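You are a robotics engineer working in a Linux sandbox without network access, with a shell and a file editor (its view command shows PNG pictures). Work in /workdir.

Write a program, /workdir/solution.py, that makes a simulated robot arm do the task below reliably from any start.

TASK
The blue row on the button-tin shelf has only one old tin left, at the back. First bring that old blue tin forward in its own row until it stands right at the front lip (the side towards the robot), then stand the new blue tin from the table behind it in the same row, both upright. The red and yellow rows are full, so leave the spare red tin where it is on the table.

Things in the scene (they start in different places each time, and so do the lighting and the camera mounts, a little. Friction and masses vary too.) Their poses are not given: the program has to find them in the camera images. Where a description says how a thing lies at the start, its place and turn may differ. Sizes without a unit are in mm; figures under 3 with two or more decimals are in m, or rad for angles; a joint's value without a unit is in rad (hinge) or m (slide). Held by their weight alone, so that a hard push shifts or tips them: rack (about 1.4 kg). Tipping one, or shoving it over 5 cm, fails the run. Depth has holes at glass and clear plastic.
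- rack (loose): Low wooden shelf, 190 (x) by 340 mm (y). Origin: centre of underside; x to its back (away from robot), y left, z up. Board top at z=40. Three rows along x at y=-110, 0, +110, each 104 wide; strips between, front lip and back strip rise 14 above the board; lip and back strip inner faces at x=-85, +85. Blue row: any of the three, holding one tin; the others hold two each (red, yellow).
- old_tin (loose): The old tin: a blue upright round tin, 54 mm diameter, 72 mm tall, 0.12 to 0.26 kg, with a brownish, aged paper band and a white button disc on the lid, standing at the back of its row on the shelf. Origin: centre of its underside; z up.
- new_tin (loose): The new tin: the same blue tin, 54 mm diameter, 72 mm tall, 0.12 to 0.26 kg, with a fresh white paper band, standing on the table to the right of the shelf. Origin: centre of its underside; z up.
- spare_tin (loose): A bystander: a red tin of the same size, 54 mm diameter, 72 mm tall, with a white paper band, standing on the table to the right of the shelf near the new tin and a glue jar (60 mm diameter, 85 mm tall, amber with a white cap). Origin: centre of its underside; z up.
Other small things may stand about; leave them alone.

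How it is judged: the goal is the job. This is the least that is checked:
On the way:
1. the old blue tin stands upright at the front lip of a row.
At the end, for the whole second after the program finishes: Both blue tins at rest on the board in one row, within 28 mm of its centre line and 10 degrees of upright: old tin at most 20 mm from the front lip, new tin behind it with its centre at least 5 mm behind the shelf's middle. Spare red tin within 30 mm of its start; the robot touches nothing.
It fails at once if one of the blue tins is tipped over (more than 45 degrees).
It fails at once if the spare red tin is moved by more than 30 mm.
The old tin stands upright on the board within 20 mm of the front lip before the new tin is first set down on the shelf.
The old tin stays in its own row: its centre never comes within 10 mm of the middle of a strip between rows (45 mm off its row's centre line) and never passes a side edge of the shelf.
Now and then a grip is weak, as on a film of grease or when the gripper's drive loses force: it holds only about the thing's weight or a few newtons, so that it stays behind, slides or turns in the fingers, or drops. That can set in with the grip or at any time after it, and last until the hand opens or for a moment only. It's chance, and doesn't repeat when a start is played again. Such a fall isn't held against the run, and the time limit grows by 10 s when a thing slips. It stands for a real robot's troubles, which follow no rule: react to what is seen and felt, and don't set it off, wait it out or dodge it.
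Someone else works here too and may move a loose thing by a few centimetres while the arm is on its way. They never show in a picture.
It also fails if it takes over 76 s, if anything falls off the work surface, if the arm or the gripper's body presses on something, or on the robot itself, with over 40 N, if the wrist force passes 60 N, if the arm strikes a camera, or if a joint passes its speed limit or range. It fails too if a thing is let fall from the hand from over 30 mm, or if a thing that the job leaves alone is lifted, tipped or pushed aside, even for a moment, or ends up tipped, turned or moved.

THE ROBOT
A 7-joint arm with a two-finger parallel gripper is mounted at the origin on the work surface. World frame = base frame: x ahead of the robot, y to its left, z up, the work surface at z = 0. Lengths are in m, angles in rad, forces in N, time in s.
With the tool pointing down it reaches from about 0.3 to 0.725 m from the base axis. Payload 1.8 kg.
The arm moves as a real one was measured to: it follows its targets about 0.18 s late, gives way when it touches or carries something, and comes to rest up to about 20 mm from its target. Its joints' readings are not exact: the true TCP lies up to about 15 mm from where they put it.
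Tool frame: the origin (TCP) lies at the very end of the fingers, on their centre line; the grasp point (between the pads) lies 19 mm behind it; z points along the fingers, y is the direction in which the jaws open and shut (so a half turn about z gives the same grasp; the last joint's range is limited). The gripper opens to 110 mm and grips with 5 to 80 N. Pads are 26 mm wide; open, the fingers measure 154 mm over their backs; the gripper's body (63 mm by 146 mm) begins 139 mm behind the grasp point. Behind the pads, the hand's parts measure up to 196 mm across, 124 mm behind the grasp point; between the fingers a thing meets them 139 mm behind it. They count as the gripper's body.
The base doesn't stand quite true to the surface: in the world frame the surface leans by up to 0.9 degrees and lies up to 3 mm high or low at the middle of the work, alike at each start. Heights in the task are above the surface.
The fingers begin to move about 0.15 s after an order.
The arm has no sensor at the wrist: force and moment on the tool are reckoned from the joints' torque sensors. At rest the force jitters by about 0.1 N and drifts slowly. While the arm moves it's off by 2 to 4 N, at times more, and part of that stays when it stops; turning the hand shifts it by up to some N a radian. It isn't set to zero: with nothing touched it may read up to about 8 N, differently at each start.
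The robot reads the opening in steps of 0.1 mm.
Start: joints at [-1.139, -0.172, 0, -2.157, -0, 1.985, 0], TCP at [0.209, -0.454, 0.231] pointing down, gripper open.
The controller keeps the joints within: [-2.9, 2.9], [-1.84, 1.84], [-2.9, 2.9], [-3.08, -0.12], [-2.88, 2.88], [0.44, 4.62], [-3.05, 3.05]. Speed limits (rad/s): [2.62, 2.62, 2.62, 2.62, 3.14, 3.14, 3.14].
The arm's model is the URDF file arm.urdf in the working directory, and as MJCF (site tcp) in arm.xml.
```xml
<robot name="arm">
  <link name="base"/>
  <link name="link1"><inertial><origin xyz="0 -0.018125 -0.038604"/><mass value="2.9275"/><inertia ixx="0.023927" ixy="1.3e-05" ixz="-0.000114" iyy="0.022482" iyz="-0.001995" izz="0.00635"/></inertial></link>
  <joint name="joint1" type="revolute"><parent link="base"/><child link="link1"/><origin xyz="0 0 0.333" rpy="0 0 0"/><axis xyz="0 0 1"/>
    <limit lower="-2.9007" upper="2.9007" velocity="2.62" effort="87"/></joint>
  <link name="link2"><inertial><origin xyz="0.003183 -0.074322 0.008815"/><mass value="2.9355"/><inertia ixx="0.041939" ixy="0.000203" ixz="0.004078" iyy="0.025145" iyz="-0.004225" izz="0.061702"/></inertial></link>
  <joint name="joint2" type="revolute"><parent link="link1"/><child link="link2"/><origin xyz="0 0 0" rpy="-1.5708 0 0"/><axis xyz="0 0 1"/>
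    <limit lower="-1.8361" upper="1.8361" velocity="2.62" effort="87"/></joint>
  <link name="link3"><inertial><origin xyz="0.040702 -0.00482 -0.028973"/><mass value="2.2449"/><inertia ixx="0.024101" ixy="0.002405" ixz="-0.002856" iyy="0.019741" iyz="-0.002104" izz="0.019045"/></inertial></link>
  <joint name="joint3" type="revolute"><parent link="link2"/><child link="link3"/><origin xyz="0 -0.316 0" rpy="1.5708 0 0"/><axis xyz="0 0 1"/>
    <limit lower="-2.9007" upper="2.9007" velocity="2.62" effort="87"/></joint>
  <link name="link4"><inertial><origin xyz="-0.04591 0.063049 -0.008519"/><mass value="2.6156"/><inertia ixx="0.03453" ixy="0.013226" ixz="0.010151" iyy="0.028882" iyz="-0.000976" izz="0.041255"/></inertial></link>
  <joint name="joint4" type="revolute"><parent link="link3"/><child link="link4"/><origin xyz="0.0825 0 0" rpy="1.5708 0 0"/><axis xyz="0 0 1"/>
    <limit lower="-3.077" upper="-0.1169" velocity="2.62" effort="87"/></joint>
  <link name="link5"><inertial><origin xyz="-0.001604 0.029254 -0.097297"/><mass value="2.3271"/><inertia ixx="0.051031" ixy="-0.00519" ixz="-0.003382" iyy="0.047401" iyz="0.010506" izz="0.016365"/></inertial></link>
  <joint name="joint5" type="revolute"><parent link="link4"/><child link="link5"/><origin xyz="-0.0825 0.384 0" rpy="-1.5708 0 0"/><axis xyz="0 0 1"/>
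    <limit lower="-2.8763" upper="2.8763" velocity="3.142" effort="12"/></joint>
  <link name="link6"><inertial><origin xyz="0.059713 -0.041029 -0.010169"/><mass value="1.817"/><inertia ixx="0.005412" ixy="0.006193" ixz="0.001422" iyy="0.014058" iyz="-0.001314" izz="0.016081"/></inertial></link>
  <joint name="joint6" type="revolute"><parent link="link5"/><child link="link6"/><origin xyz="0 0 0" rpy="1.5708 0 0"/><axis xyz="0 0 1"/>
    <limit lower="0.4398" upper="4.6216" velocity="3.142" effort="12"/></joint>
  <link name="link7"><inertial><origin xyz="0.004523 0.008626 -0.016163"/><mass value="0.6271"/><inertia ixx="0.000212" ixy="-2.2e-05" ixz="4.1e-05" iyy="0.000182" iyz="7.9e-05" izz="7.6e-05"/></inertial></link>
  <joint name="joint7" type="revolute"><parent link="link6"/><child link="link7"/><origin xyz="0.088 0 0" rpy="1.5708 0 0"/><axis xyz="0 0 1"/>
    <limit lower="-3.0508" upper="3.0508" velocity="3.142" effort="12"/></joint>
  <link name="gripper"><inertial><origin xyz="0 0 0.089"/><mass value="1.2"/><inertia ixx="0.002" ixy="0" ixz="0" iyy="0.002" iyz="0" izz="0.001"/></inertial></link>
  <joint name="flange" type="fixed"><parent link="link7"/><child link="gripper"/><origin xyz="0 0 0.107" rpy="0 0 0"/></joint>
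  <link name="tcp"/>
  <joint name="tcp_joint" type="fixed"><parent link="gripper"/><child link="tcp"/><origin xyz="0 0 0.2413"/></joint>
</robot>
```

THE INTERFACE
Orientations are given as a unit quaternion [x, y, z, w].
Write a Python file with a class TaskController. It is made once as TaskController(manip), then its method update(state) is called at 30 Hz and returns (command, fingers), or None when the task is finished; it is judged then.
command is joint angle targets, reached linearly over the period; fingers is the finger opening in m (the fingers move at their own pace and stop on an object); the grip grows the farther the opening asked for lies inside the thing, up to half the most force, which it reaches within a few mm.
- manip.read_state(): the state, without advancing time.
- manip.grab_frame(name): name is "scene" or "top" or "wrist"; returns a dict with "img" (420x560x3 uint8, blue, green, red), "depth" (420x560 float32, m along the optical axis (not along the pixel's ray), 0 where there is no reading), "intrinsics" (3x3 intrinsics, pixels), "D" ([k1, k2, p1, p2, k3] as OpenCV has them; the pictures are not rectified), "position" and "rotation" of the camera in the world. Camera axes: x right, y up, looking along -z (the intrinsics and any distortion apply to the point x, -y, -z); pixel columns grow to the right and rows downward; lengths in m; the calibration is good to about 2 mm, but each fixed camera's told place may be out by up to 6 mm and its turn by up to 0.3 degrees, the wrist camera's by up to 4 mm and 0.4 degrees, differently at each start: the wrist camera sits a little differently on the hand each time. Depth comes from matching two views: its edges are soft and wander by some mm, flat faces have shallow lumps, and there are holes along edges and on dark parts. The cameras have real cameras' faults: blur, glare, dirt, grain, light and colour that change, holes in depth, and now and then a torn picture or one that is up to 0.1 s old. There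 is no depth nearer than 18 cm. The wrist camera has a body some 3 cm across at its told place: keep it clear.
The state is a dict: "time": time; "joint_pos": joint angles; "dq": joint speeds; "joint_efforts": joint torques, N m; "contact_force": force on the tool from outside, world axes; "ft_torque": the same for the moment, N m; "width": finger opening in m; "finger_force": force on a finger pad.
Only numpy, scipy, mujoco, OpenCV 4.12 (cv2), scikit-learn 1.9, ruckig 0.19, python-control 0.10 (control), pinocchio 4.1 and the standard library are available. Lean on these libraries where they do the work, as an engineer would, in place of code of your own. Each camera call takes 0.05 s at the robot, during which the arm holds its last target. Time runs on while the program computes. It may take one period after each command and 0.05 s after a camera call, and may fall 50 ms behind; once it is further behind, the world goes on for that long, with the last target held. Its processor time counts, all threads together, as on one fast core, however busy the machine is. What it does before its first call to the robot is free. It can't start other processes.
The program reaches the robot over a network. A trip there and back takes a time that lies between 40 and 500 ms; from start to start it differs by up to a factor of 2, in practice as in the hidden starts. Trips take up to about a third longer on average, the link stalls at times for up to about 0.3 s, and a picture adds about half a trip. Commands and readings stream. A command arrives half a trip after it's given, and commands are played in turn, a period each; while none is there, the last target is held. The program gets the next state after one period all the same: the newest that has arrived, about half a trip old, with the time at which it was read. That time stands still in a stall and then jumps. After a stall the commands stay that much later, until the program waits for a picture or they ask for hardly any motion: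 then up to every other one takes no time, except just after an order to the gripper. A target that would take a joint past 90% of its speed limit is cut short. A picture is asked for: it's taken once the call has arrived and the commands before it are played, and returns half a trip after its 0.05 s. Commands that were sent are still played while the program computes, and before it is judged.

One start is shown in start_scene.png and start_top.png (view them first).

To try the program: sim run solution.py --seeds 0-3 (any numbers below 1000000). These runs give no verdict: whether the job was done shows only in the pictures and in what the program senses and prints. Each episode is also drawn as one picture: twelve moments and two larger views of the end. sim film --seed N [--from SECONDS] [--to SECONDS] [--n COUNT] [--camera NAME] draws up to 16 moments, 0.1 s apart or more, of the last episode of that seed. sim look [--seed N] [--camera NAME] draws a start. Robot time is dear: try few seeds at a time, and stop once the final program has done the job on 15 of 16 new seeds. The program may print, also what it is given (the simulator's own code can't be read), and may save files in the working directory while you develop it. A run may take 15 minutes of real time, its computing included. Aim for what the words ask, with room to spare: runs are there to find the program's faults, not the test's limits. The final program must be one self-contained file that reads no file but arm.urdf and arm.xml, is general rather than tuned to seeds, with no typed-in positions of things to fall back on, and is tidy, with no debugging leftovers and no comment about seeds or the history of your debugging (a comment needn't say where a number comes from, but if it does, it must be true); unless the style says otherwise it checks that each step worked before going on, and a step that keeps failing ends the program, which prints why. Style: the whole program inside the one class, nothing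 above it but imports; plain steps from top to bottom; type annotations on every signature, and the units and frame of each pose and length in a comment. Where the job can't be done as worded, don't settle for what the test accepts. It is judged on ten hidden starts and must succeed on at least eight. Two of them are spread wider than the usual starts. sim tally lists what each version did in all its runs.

View /workdir/start_scene.png

View /workdir/start_top.png

```bash
cd /workdir; ls -la; cat arm.xml; sim --help; sim run --help; sim film --help; sim look --help; nproc; python -V
```

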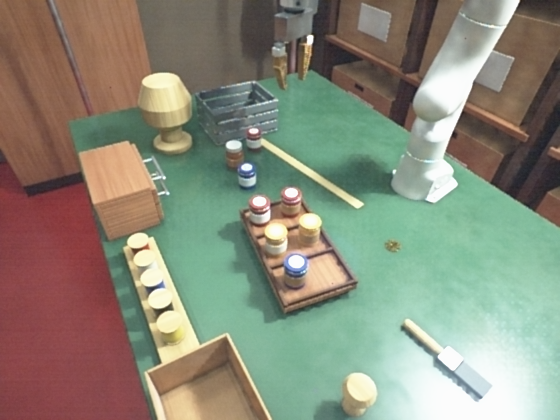

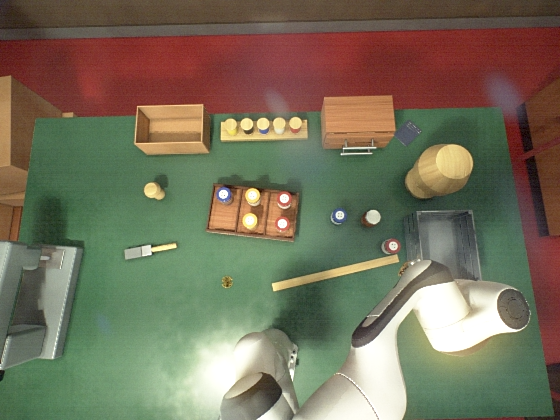

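```text
total 680
drwxr-xr-x  3 agent agent   4096 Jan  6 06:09 .
drwxr-xr-x 23 root  root    4096 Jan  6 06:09 ..
-rw-r--r--  1 agent agent   3548 Jan  1  1970 arm.urdf
-rw-r--r--  1 agent agent   2521 Jan  1  1970 arm.xml
drwxr-xr-x  2 agent agent   4096 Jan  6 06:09 pics
-rw-r--r--  1 agent agent 303506 Jan  1  1970 start_scene.png
-rw-r--r--  1 agent agent 366022 Jan  1  1970 start_top.png
<mujoco model="arm">
  <compiler angle="radian" eulerseq="XYZ"/>
  <worldbody>
    <body name="link1" pos="0 0 0.333" euler="0 0 0">
      <joint name="joint1" axis="0 0 1" range="-2.9007 2.9007" armature="0.187"/>
      <inertial pos="0 -0.018125 -0.038604" mass="2.9275" fullinertia="0.023927 0.022482 0.00635 1.3e-05 -0.000114 -0.001995"/>
      <body name="link2" pos="0 0 0" euler="-1.5708 0 0">
        <joint name="joint2" axis="0 0 1" range="-1.8361 1.8361" armature="0.0886"/>
        <inertial pos="0.003183 -0.074322 0.008815" mass="2.9355" fullinertia="0.041939 0.025145 0.061702 0.000203 0.004078 -0.004225"/>
        <body name="link3" pos="0 -0.316 0" euler="1.5708 0 0">
          <joint name="joint3" axis="0 0 1" range="-2.9007 2.9007" armature="0.0942"/>
          <inertial pos="0.040702 -0.00482 -0.028973" mass="2.2449" fullinertia="0.024101 0.019741 0.019045 0.002405 -0.002856 -0.002104"/>
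          <body name="link4" pos="0.0825 0 0" euler="1.5708 0 0">
            <joint name="joint4" axis="0 0 1" range="-3.077 -0.1169" armature="0.119"/>
            <inertial pos="-0.04591 0.063049 -0.008519" mass="2.6156" fullinertia="0.03453 0.028882 0.041255 0.013226 0.010151 -0.000976"/>
            <body name="link5" pos="-0.0825 0.384 0" euler="-1.5708 0 0">
              <joint name="joint5" axis="0 0 1" range="-2.8763 2.8763" armature="0.0706"/>
              <inertial pos="-0.001604 0.029254 -0.097297" mass="2.3271" fullinertia="0.051031 0.047401 0.016365 -0.00519 -0.003382 0.010506"/>
              <body name="link6" pos="0 0 0" euler="1.5708 0 0">
                <joint name="joint6" axis="0 0 1" range="0.4398 4.6216" armature="0.0382"/>
                <inertial pos="0.059713 -0.041029 -0.010169" mass="1.817" fullinertia="0.005412 0.014058 0.016081 0.006193 0.001422 -0.001314"/>
                <body name="link7" pos="0.088 0 0" euler="1.5708 0 0">
                  <joint name="joint7" axis="0 0 1" range="-3.0508 3.0508" armature="0.0348"/>
                  <inertial pos="0.004523 0.008626 -0.016163" mass="0.6271" fullinertia="0.000212 0.000182 7.6e-05 -2.2e-05 4.1e-05 7.9e-05"/>
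                  <body name="gripper" pos="0 0 0.107" euler="0 0 0">
                    <inertial pos="0 0 0.089" mass="1.2" diaginertia="0.002 0.002 0.001"/>
                    <site name="tcp" pos="0 0 0.2413"/>
                  </body>
                </body>
              </body>
            </body>
          </body>
        </body>
      </body>
    </body>
  </worldbody>
</mujoco>usage: sim [-h] {run,look,film,tally} ...

positional arguments:
  {run,look,film,tally}

options:
  -h, --help            show this help message and exit
usage: sim run [-h] [--seeds SEEDS] [--film] program

positional arguments:
  program

options:
  -h, --help     show this help message and exit
  --seeds SEEDS
  --film
usage: sim film [-h] [--seed SEED] [--from START] [--to STOP] [--n N]
                [--camera CAMERA]

options:
  -h, --help       show this help message and exit
  --seed SEED
  --from START
  --to STOP
  --n N
  --camera CAMERA
usage: sim look [-h] [--seed SEED] [--camera CAMERA]

options:
  -h, --help       show this help message and exit
  --seed SEED
  --camera CAMERA
4
Python 3.13.15
```

```bash
cd /workdir; mkdir -p d; cat > probe.py <<'E'
import numpy as np, pickle, time, os
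class TaskController:
    def __init__(s,m):
        s.m=m; s.n=0
    def update(s,st):
        if s.n==0:
            out={'st':st}
            for c in ('top','scene','wrist'):
                out[c]=s.m.grab_frame(c); print(c,s.m.read_state()['time'])
            print(st)
            for c in ('top','scene','wrist'):
                print({k:v for k,v in out[c].items() if k not in('img','depth')})
            pickle.dump(out,open('d/p%d.pkl'%len(os.listdir('d')),'wb'))
            s.n=1
            return st['joint_pos'],0.11
        return None
E
sim run probe.py --seeds 0; ls d pics; sim look --seed 1; sim look --seed 2 --camera wrist
```

```text
seed 0: ran (1.83 s)
  peaks (forces smoothed over 0.04 s; joint_speed as a share of its limit): {'wrist_N': 0.19, 'joint_speed': 0.01}
  printed:
    top 0.1083
    scene 0.2583
    wrist 0.4417
    {'time': 0.0, 'joint_pos': array([-1.13900377e+00, -1.67310547e-01,  7.12858143e-06, -2.15709718e+00,
           -3.80016040e-07,  1.98499489e+00,  7.10076729e-06]), 'dq': array([-0.0018994 , -0.00064914, -0.00163126,  0.00046231,  0.00100207,
            0.00324104, -0.00035389]), 'joint_efforts': array([ -1.24930003, -29.23447828,  -1.42319039,  27.25292539,
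             0.4197605 ,   3.25202801,   0.09605119]), 'contact_force': array([ 1.68778637,  1.75762689, -2.84921281]), 'ft_torque': array([ 0.2582022 , -0.14997389,  0.0584372 ]), 'finger_force': 0.0, 'width': 0.110484}
    {'intrinsics': array([[304.605 ,   0.    , 287.2525],
           [  0.    , 304.605 , 210.515 ],
           [  0.    ,   0.    ,   1.    ]]), 'D': array([0., 0., 0., 0., 0.]), 'position': array([ 0.30213728, -0.09158668,  1.18279197]), 'rotation': array([-0.06070106,  0.05877575,  0.70724717, -0.70189902])}
    {'intrinsics': array([[370.37,   0.  , 279.5 ],
           [  0.  , 370.37, 209.5 ],
           [  0.  ,   0.  ,   1.  ]]), 'D': array([-0.05,  0.06,  0.  ,  0.  ,  0.  ]), 'position': array([0.85633051, 0.61519932, 0.78467842]), 'rotation': array([0.10161327, 0.38411998, 0.89066563, 0.22100073])}
    {'intrinsics': array([[378.35 ,   0.   , 280.375],
           [  0.   , 378.175, 209.85 ],
           [  0.   ,   0.   ,   1.   ]]), 'D': array([-0.028 ,  0.0185,  0.    ,  0.    ,  0.    ]), 'position': array([ 0.24887872, -0.52526591,  0.45002958]), 'rotation': array([ 0.02652094, -0.12205325,  0.96905739, -0.21290239])}
seed 0 drawn, picture: /workdir/pics/film_1_0.png
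1 run
d:
p0.pkl

pics:
film_1_0.png
picture: /workdir/pics/look_1.png
picture: /workdir/pics/look_2.png
```

View /workdir/pics/film_1_0.png

View /workdir/pics/look_1.png

View /workdir/pics/look_2.png

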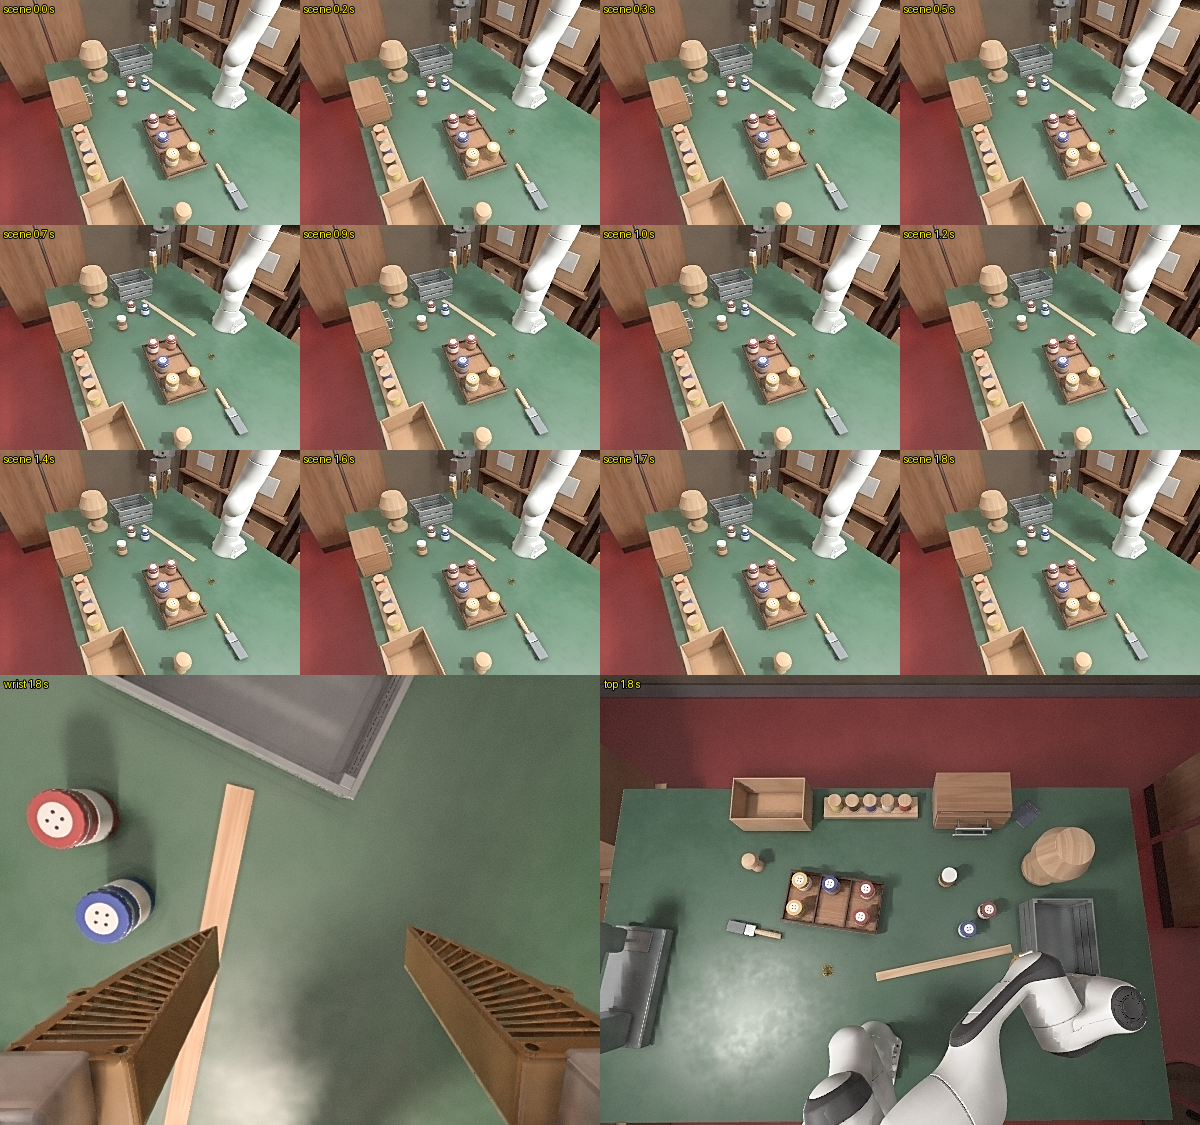

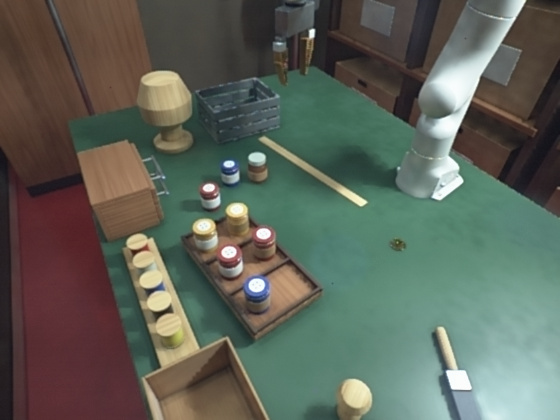

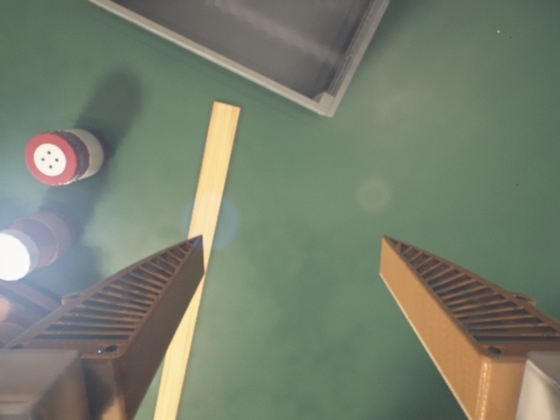

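```bash
cd /workdir; cat > u.py <<'E'
import numpy as np, cv2, pickle, mujoco
from scipy.spatial.transform import Rotation as R
M=mujoco.MjModel.from_xml_path('arm.xml'); D=mujoco.MjData(M)
def fk(q):
    D.qpos[:]=q; mujoco.mj_kinematics(M,D); return D.site_xpos[0].copy(), D.site_xmat[0].reshape(3,3).copy()
def cloud(f):
    v,u=np.mgrid[:420,:560]
    n=cv2.undistortPoints(np.stack([u,v],-1).reshape(-1,1,2).astype(float),f['intrinsics'],f['D']).reshape(420,560,2)
    r=np.dstack([n[...,0],-n[...,1],-np.ones((420,560))])@R.from_quat(f['rotation']).as_matrix().T
    return f['position']+r*f['depth'][...,None]
def hv(f,lo=-0.02,hi=0.14):
    P=cloud(f); z=np.clip((P[...,2]-lo)/(hi-lo),0,1)
    im=cv2.applyColorMap((z*255).astype(np.uint8),cv2.COLORMAP_TURBO); im[f['depth']==0]=0
    return im
E
cat > a.py <<'E'
from u import *
o=pickle.load(open('d/p0.pkl','rb'))
p,Rm=fk(o['st']['joint_pos']); print(p,Rm)
w=o['wrist']; print(Rm.T@(w['position']-p)); print(Rm.T@R.from_quat(w['rotation']).as_matrix())
cv2.imwrite('v.png',np.vstack([np.hstack([o[c]['img'],hv(o[c])]) for c in('top','scene','wrist')]))
f=o['top'];cv2.imwrite('v2.png',cv2.resize(np.vstack([f['img'][160:270,160:400],hv(f)[160:270,160:400]]),None,fx=5,fy=5,interpolation=cv2.INTER_NEAREST))
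E
python a.py
```

View /workdir/v.png

View /workdir/v2.png

```text
[ 0.20900681 -0.45356251  0.22874644] [[ 4.18495892e-01 -9.08216487e-01 -2.00018562e-03]
 [-9.08206049e-01 -4.18500671e-01  4.35429882e-03]
 [-4.79172500e-03 -5.67548446e-06 -9.99988520e-01]]
[ 0.08074736 -0.00620566 -0.22167257]
[[ 6.66297505e-04  9.69975628e-01  2.43201227e-01]
 [ 9.99999620e-01 -7.82818739e-04  3.82472765e-04]
 [ 5.61371739e-04  2.43200880e-01 -9.69975782e-01]]
```

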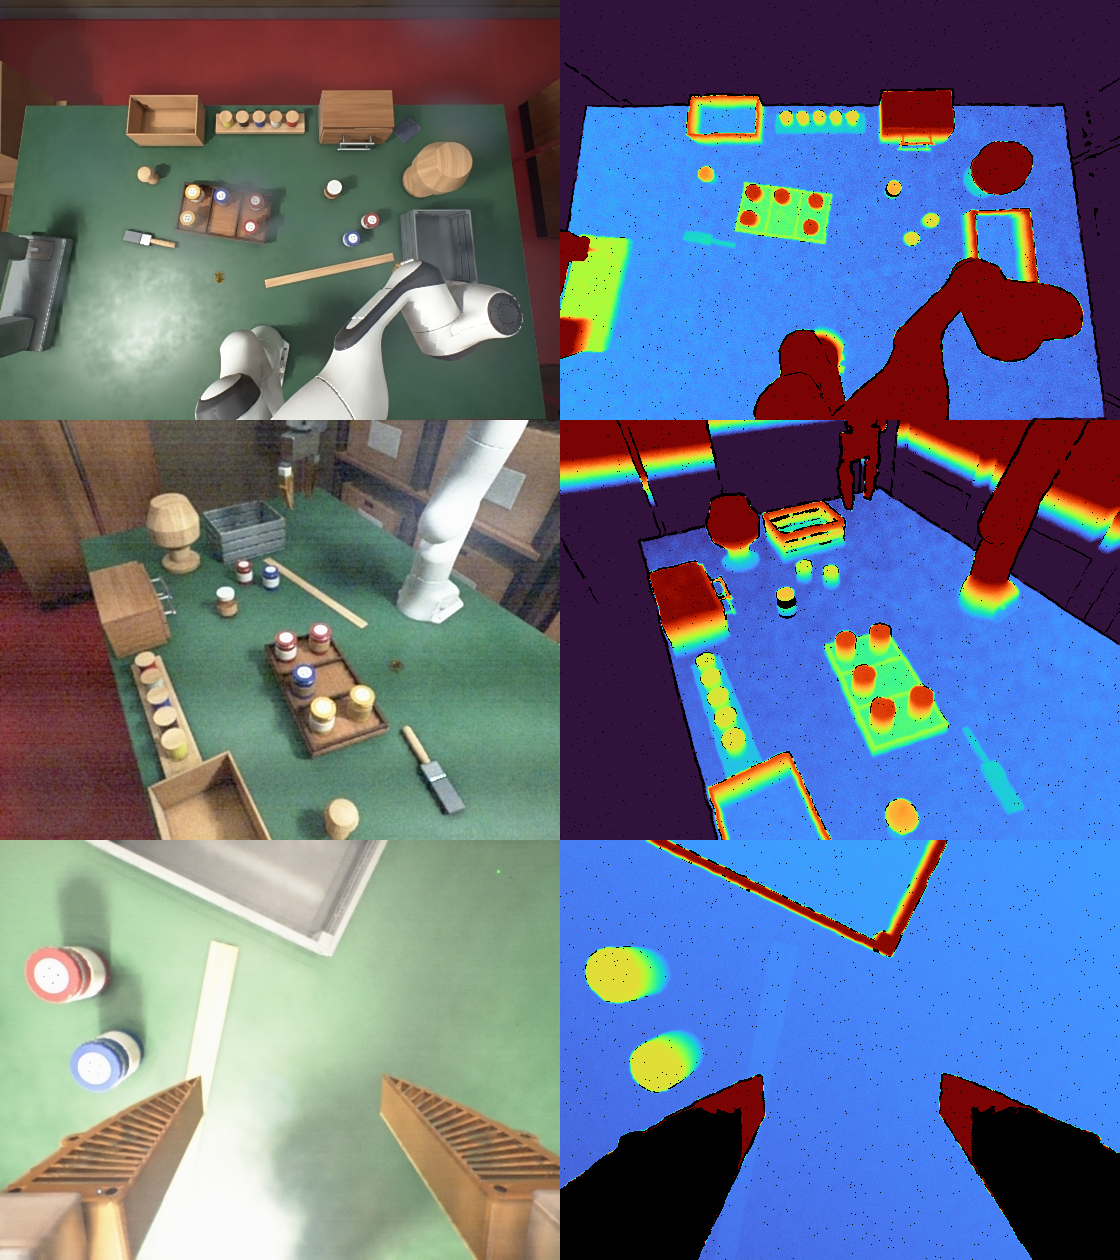

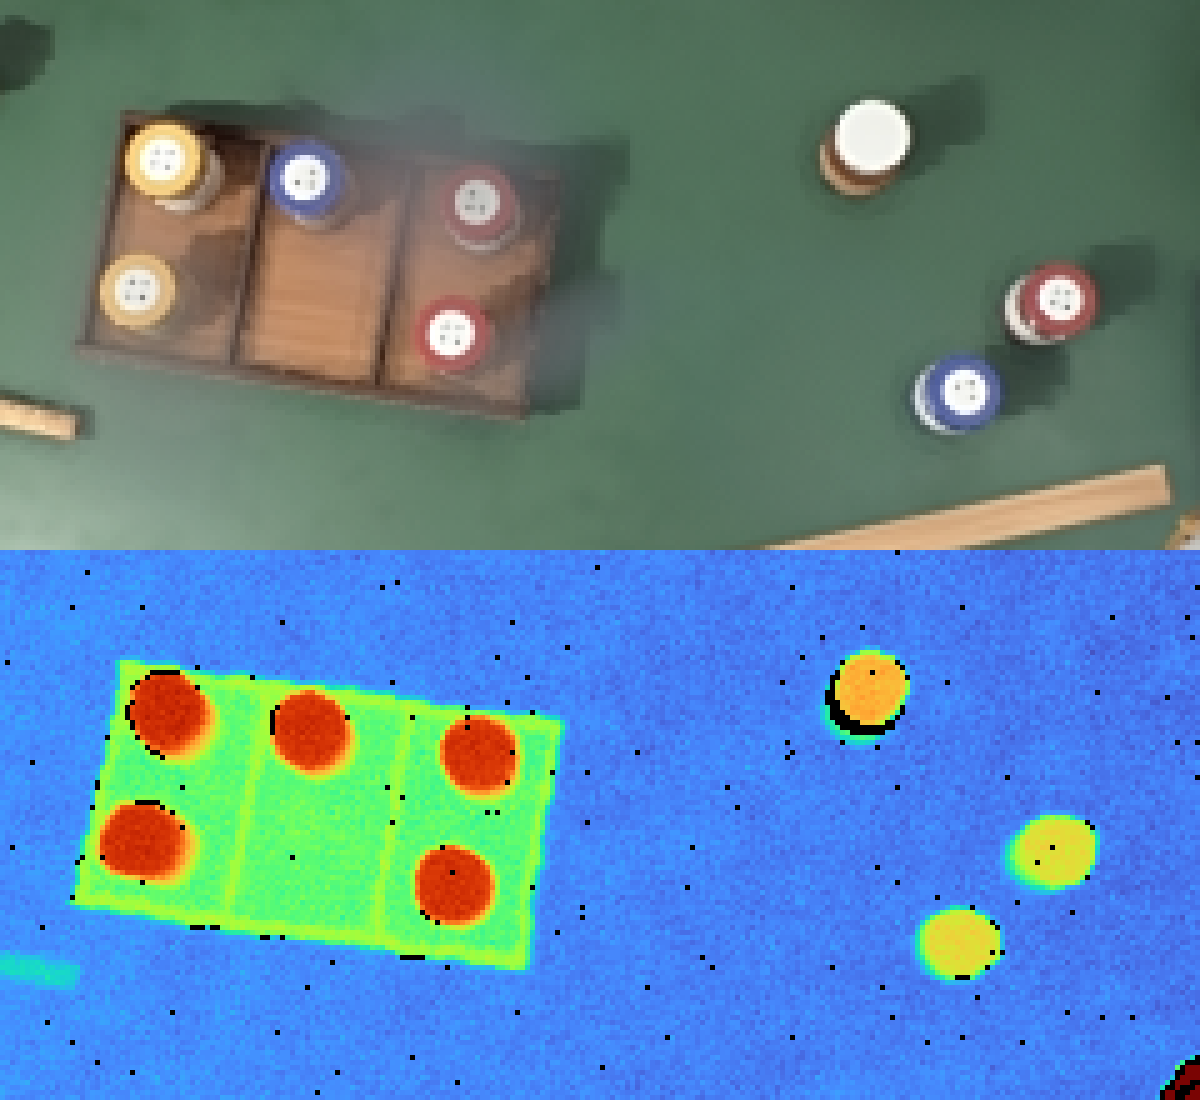

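```bash
cd /workdir; cat > a.py <<'E'
from u import *
o=pickle.load(open('d/p0.pkl','rb'))
P=cloud(o['top'])
for n,(u,v) in dict(old=(221,195),new=(352,238),red=(372,219),t1=(150,280),t2=(320,210),t3=(230,160)).items(): print(n,P[v,u])
P=cloud(o['wrist'])
for n,(u,v) in dict(new=(95,228),red=(57,134),t=(280,200)).items(): print(n,P[v,u])
E
python a.py
cat > probe.py <<'E'
import numpy as np, pickle, os, mujoco
from scipy.spatial.transform import Rotation as R
class TaskController:
    def __init__(s,m):
        s.m=m; s.M=mujoco.MjModel.from_xml_path('arm.xml'); s.D=mujoco.MjData(s.M); s.g=s.run(); s.log=[]; s.fr=[]; s.w=0.11
    def fk(s,q):
        s.D.qpos[:]=q; mujoco.mj_kinematics(s.M,s.D); mujoco.mj_comPos(s.M,s.D); return s.D.site_xpos[0].copy(), s.D.site_xmat[0].reshape(3,3).copy()
    def ik(s,p,yaw,q):
        Rt=R.from_euler('z',yaw).as_matrix()@np.diag([1,-1,-1.]); q=q.copy()
        for i in range(5):
            a,b=s.fk(q); J=np.zeros((6,7)); mujoco.mj_jacSite(s.M,s.D,J[:3],J[3:],0)
            e=np.r_[p-a,R.from_matrix(Rt@b.T).as_rotvec()]; J[:,2]=0
            q+=np.linalg.lstsq(J,e,rcond=None)[0]
        return q
    def go(s,t,T,wait=1.0):
        t=np.array(t); a=s.x.copy(); n=int(T*30)
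        for i in range(1,n+1):
            u=i/n; s.x=a+(t-a)*(10*u**3-15*u**4+6*u**5); s.q=s.ik(s.x[:3],s.x[3],s.q); yield
        for i in range(int(wait*30)): yield
    def snap(s,c='wrist'):
        f=s.m.grab_frame(c); f['st']=s.m.read_state(); f['name']=c; s.fr.append(f)
    def run(s):
        s.q=s.st['joint_pos'].copy(); p,r=s.fk(s.q); s.x=np.r_[p,np.arctan2(r[1,0],r[0,0])]
        s.snap('top')
        yield from s.go([.45,-.3,.2,-.3],1.6); s.snap()
        yield from s.go([.54,.1,.22,0],1.6); s.snap(); s.snap('top')
        s.w=.08
        yield from s.go([.54,.1,.15,0],1); s.snap(); s.snap('scene')
        yield from s.go([.44,.1,.15,0],1.2); s.snap()
        for d in (.002,.004,.006,.008):
            yield from s.go([.44+d,.1+d,.15+d,0],.2,.6)
        for d in (.006,.004,.002,0):
            yield from s.go([.44+d,.1+d,.15+d,0],.2,.6)
        s.w=0.0
        yield from s.go([.44,.1,.15,0],.1,1.5); s.snap()
        s.w=.11
        yield from s.go([.44,.1,.15,0],.1,1.5); s.snap()
        pickle.dump((s.log,s.fr),open('d/m.pkl','wb'))
    def update(s,st):
        s.st=st
        try: next(s.g)
        except StopIteration: return None
        s.log.append((st,s.q.copy(),s.x.copy(),s.w))
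        return s.q,s.w
E
sim run probe.py --seeds 0; python -c "import matplotlib"
```

```text
old [0.54087679 0.14607764 0.12400235]
new [ 0.3879426  -0.32272537  0.07918974]
red [ 0.45708451 -0.39942894  0.0767622 ]
t1 [0.24120262 0.42900605 0.01127171]
t2 [ 0.50387892 -0.21727163  0.0077582 ]
t3 [0.71170581 0.14040116 0.00627148]
new [ 0.37568452 -0.3399124   0.07617305]
red [ 0.43846959 -0.416865    0.07810058]
t [ 0.20692685 -0.43269658  0.00479514]
seed 0: ran (21.74 s, 0.07 s of it while the program computed)
  peaks (forces smoothed over 0.04 s; joint_speed as a share of its limit): {'wrist_N': 2.08, 'joint_speed': 0.37}
seed 0 drawn, picture: /workdir/pics/film_2_0.png
1 run
```

```bash
cd /workdir; cat > a.py <<'E'
from u import *
import matplotlib; matplotlib.use('Agg'); import matplotlib.pyplot as plt
log,fr=pickle.load(open('d/m.pkl','rb'))
t=np.array([l[0]['time'] for l in log]); X=np.array([l[2] for l in log]); P=np.array([fk(l[0]['joint_pos'])[0] for l in log])
fig,a=plt.subplots(5,1,figsize=(14,14))
a[0].plot(t,(P-X[:,:3])*1e3); a[0].set_ylim(-25,25)
a[1].plot(t,[l[0]['joint_pos']-l[1] for l in log]); a[1].set_ylim(-.04,.04); a[1].legend(range(1,8))
a[2].plot(t,[l[0]['contact_force'] for l in log])
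a[3].plot(t,[(l[0]['width'],l[3],l[0]['finger_force']/500) for l in log])
a[4].plot(t,(P-[.44,.1,.15])*1e3);a[4].plot(t,(X[:,:3]-[.44,.1,.15])*1e3,':'); a[4].set_ylim(-15,15)
for x in a:x.grid()
plt.tight_layout();plt.savefig('v.png',dpi=85)
W=[f for f in fr if f['name']=='wrist']
for w in W:
    p,Rm=fk(w['st']['joint_pos']); print(p,Rm.T@(w['position']-p), R.from_matrix(Rm.T@R.from_quat(w['rotation']).as_matrix()).as_rotvec())
cv2.imwrite('v2.png',np.vstack([np.hstack([f['img'],hv(f)]) for f in W[1:5]]))
E
python a.py
```

View /workdir/v.png

View /workdir/v2.png

```text
[ 0.44556818 -0.29434995  0.19540255] [ 0.08074419 -0.00620641 -0.22166702] [2.09176853 2.09025424 0.25866782]
[0.54094099 0.10101769 0.21354595] [ 0.08074641 -0.00620871 -0.22167475] [2.09178922 2.09024783 0.25863486]
[0.53679155 0.10037339 0.14538101] [ 0.08074605 -0.00620979 -0.22167303] [2.09178772 2.09024466 0.25865256]
[0.43947706 0.09741575 0.14544405] [ 0.08074713 -0.0062039  -0.22166883] [2.0917744  2.09025049 0.25865761]
[0.43857192 0.10149043 0.1452889 ] [ 0.0807469  -0.00620978 -0.22167236] [2.0917843  2.09025024 0.2586451 ]
[0.43856892 0.1014934  0.14528461] [ 0.08074838 -0.00620518 -0.22167724] [2.09177946 2.09026689 0.25864567]
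```

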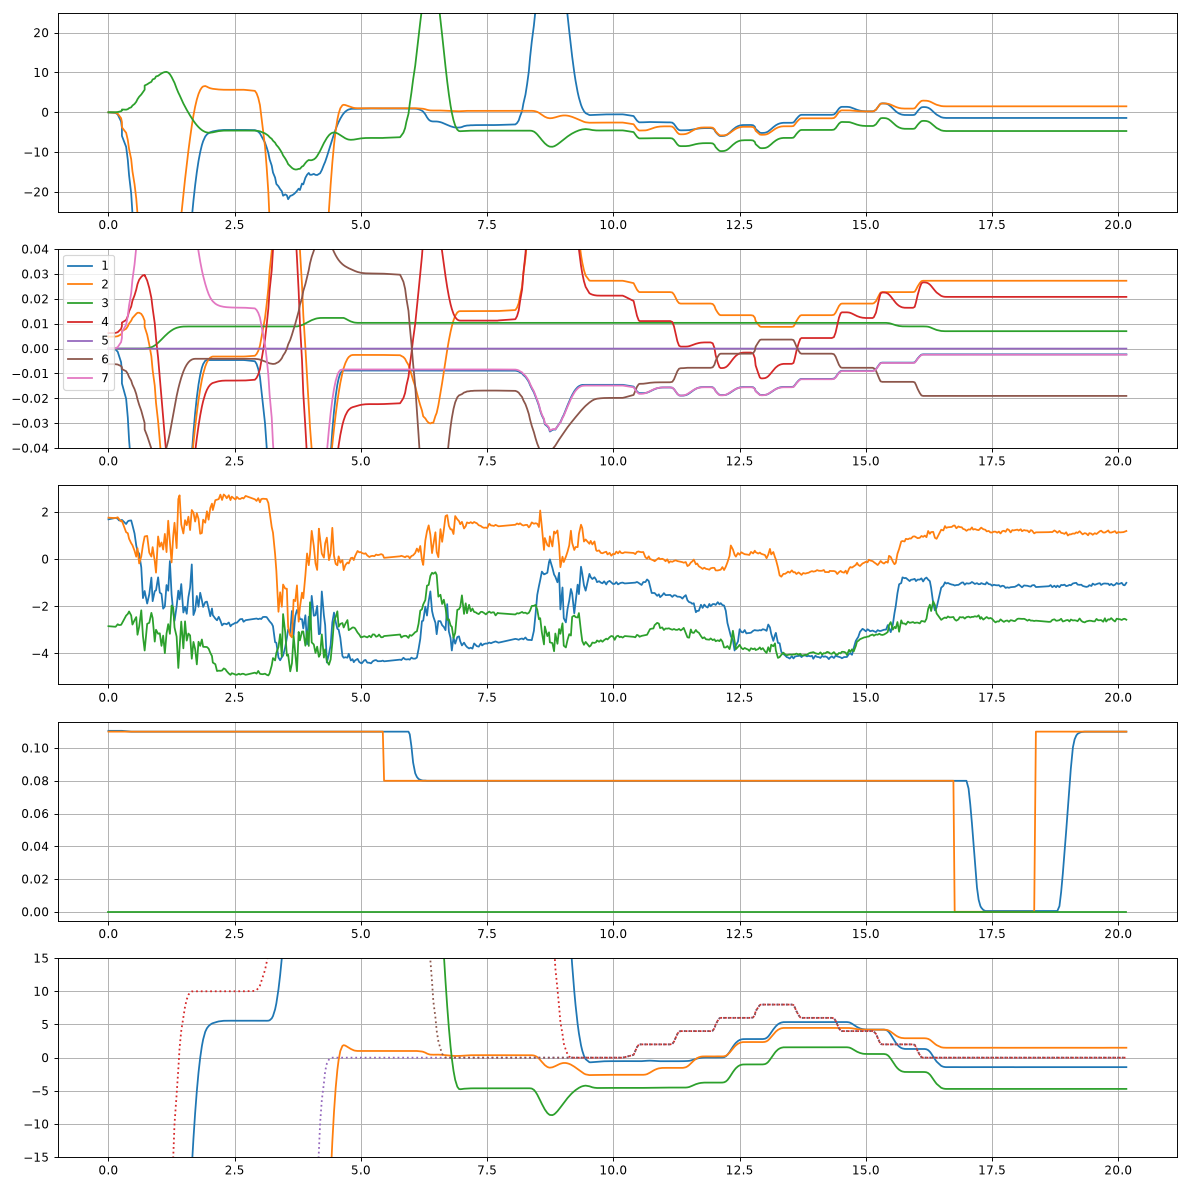

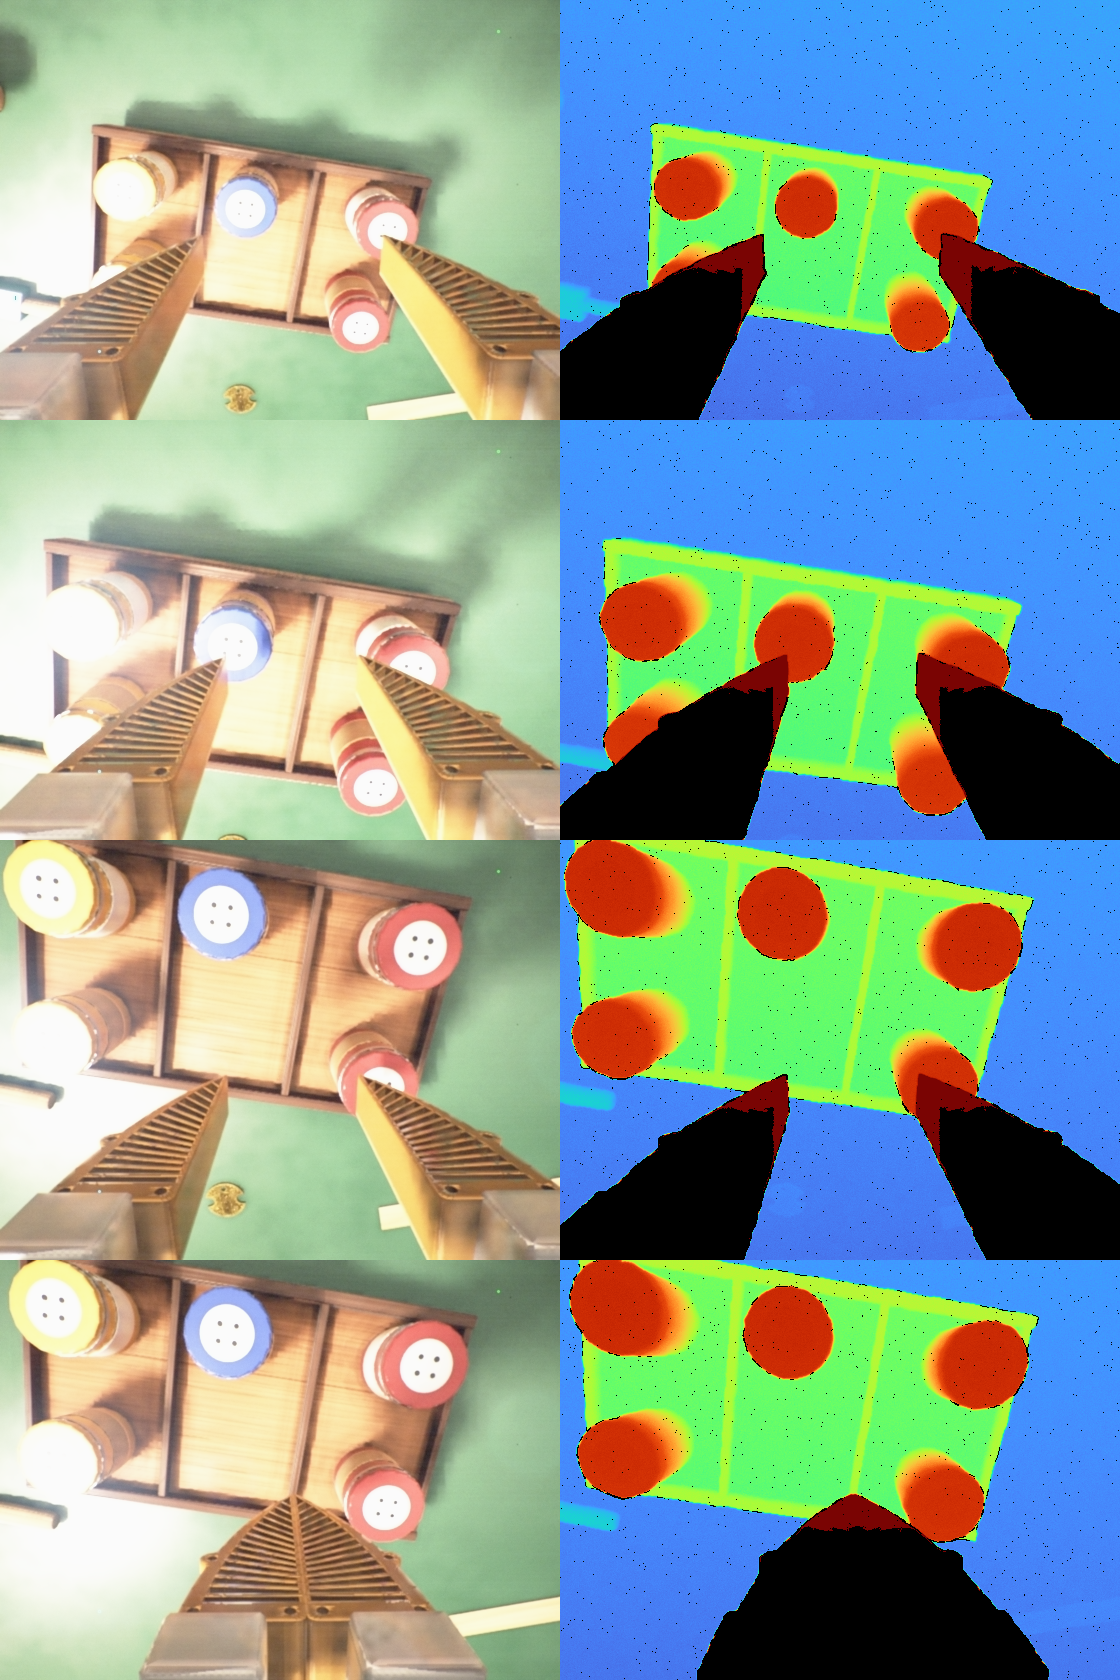

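```bash
cd /workdir; cat > a.py <<'E'
from u import *
import matplotlib; matplotlib.use('Agg'); import matplotlib.pyplot as plt
log,fr=pickle.load(open('d/m.pkl','rb'))
t=np.array([l[0]['time'] for l in log]); Q=np.array([l[0]['joint_pos'] for l in log]); C=np.array([l[1] for l in log]); V=np.array([l[0]['dq'] for l in log])
fig,a=plt.subplots(4,3,figsize=(18,16)); a=a.ravel()
for k,j in enumerate((0,1,3,5,6)):
    a[k].plot(t,C[:,j]-Q[:,j]); a[k].plot(t,V[:,j]*.3); a[k].set_ylim(-.05,.05); a[k].set_title(j+1); a[k].grid()
W=[f for f in fr if f['name']=='wrist']
for w in W[1:4]:
    p,Rm=fk(w['st']['joint_pos']); T=((cloud(w)-p)@Rm)[w['depth']>0]*1e3
    T=T[(T[:,2]<15)&(abs(T[:,1])<90)]
    a[5].plot(T[:,1],T[:,2],',');a[6].plot(T[:,0],T[:,2],',');a[7].plot(T[:,1],T[:,0],',')
w=W[3];P=cloud(w)[w['depth']>0]; m=P[:,2]<.02
c=np.linalg.lstsq(np.c_[P[m,:2],np.ones(m.sum())],P[m,2],rcond=None)[0];print(c)
P[:,2]-=P[:,:2]@c[:2]+c[2]
P=P@R.from_euler('z',-.13).as_matrix()*1e3
m=abs(P[:,0]-470)<8; a[8].plot(P[m,1],P[m,2],'.',ms=1)
m=abs(P[:,1]-195)<6; a[9].plot(P[m,0],P[m,2],'.',ms=1)
m=P[:,2]<130;a[10].scatter(P[m,0],P[m,1],c=P[m,2],s=.2,cmap='turbo');a[10].set_aspect(1)
for x in a: x.grid(True)
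plt.tight_layout();plt.savefig('v.png',dpi=85)
E
python a.py
```

View /workdir/v.png

```text
[ 0.01983107 -0.00039235 -0.00014115]
```

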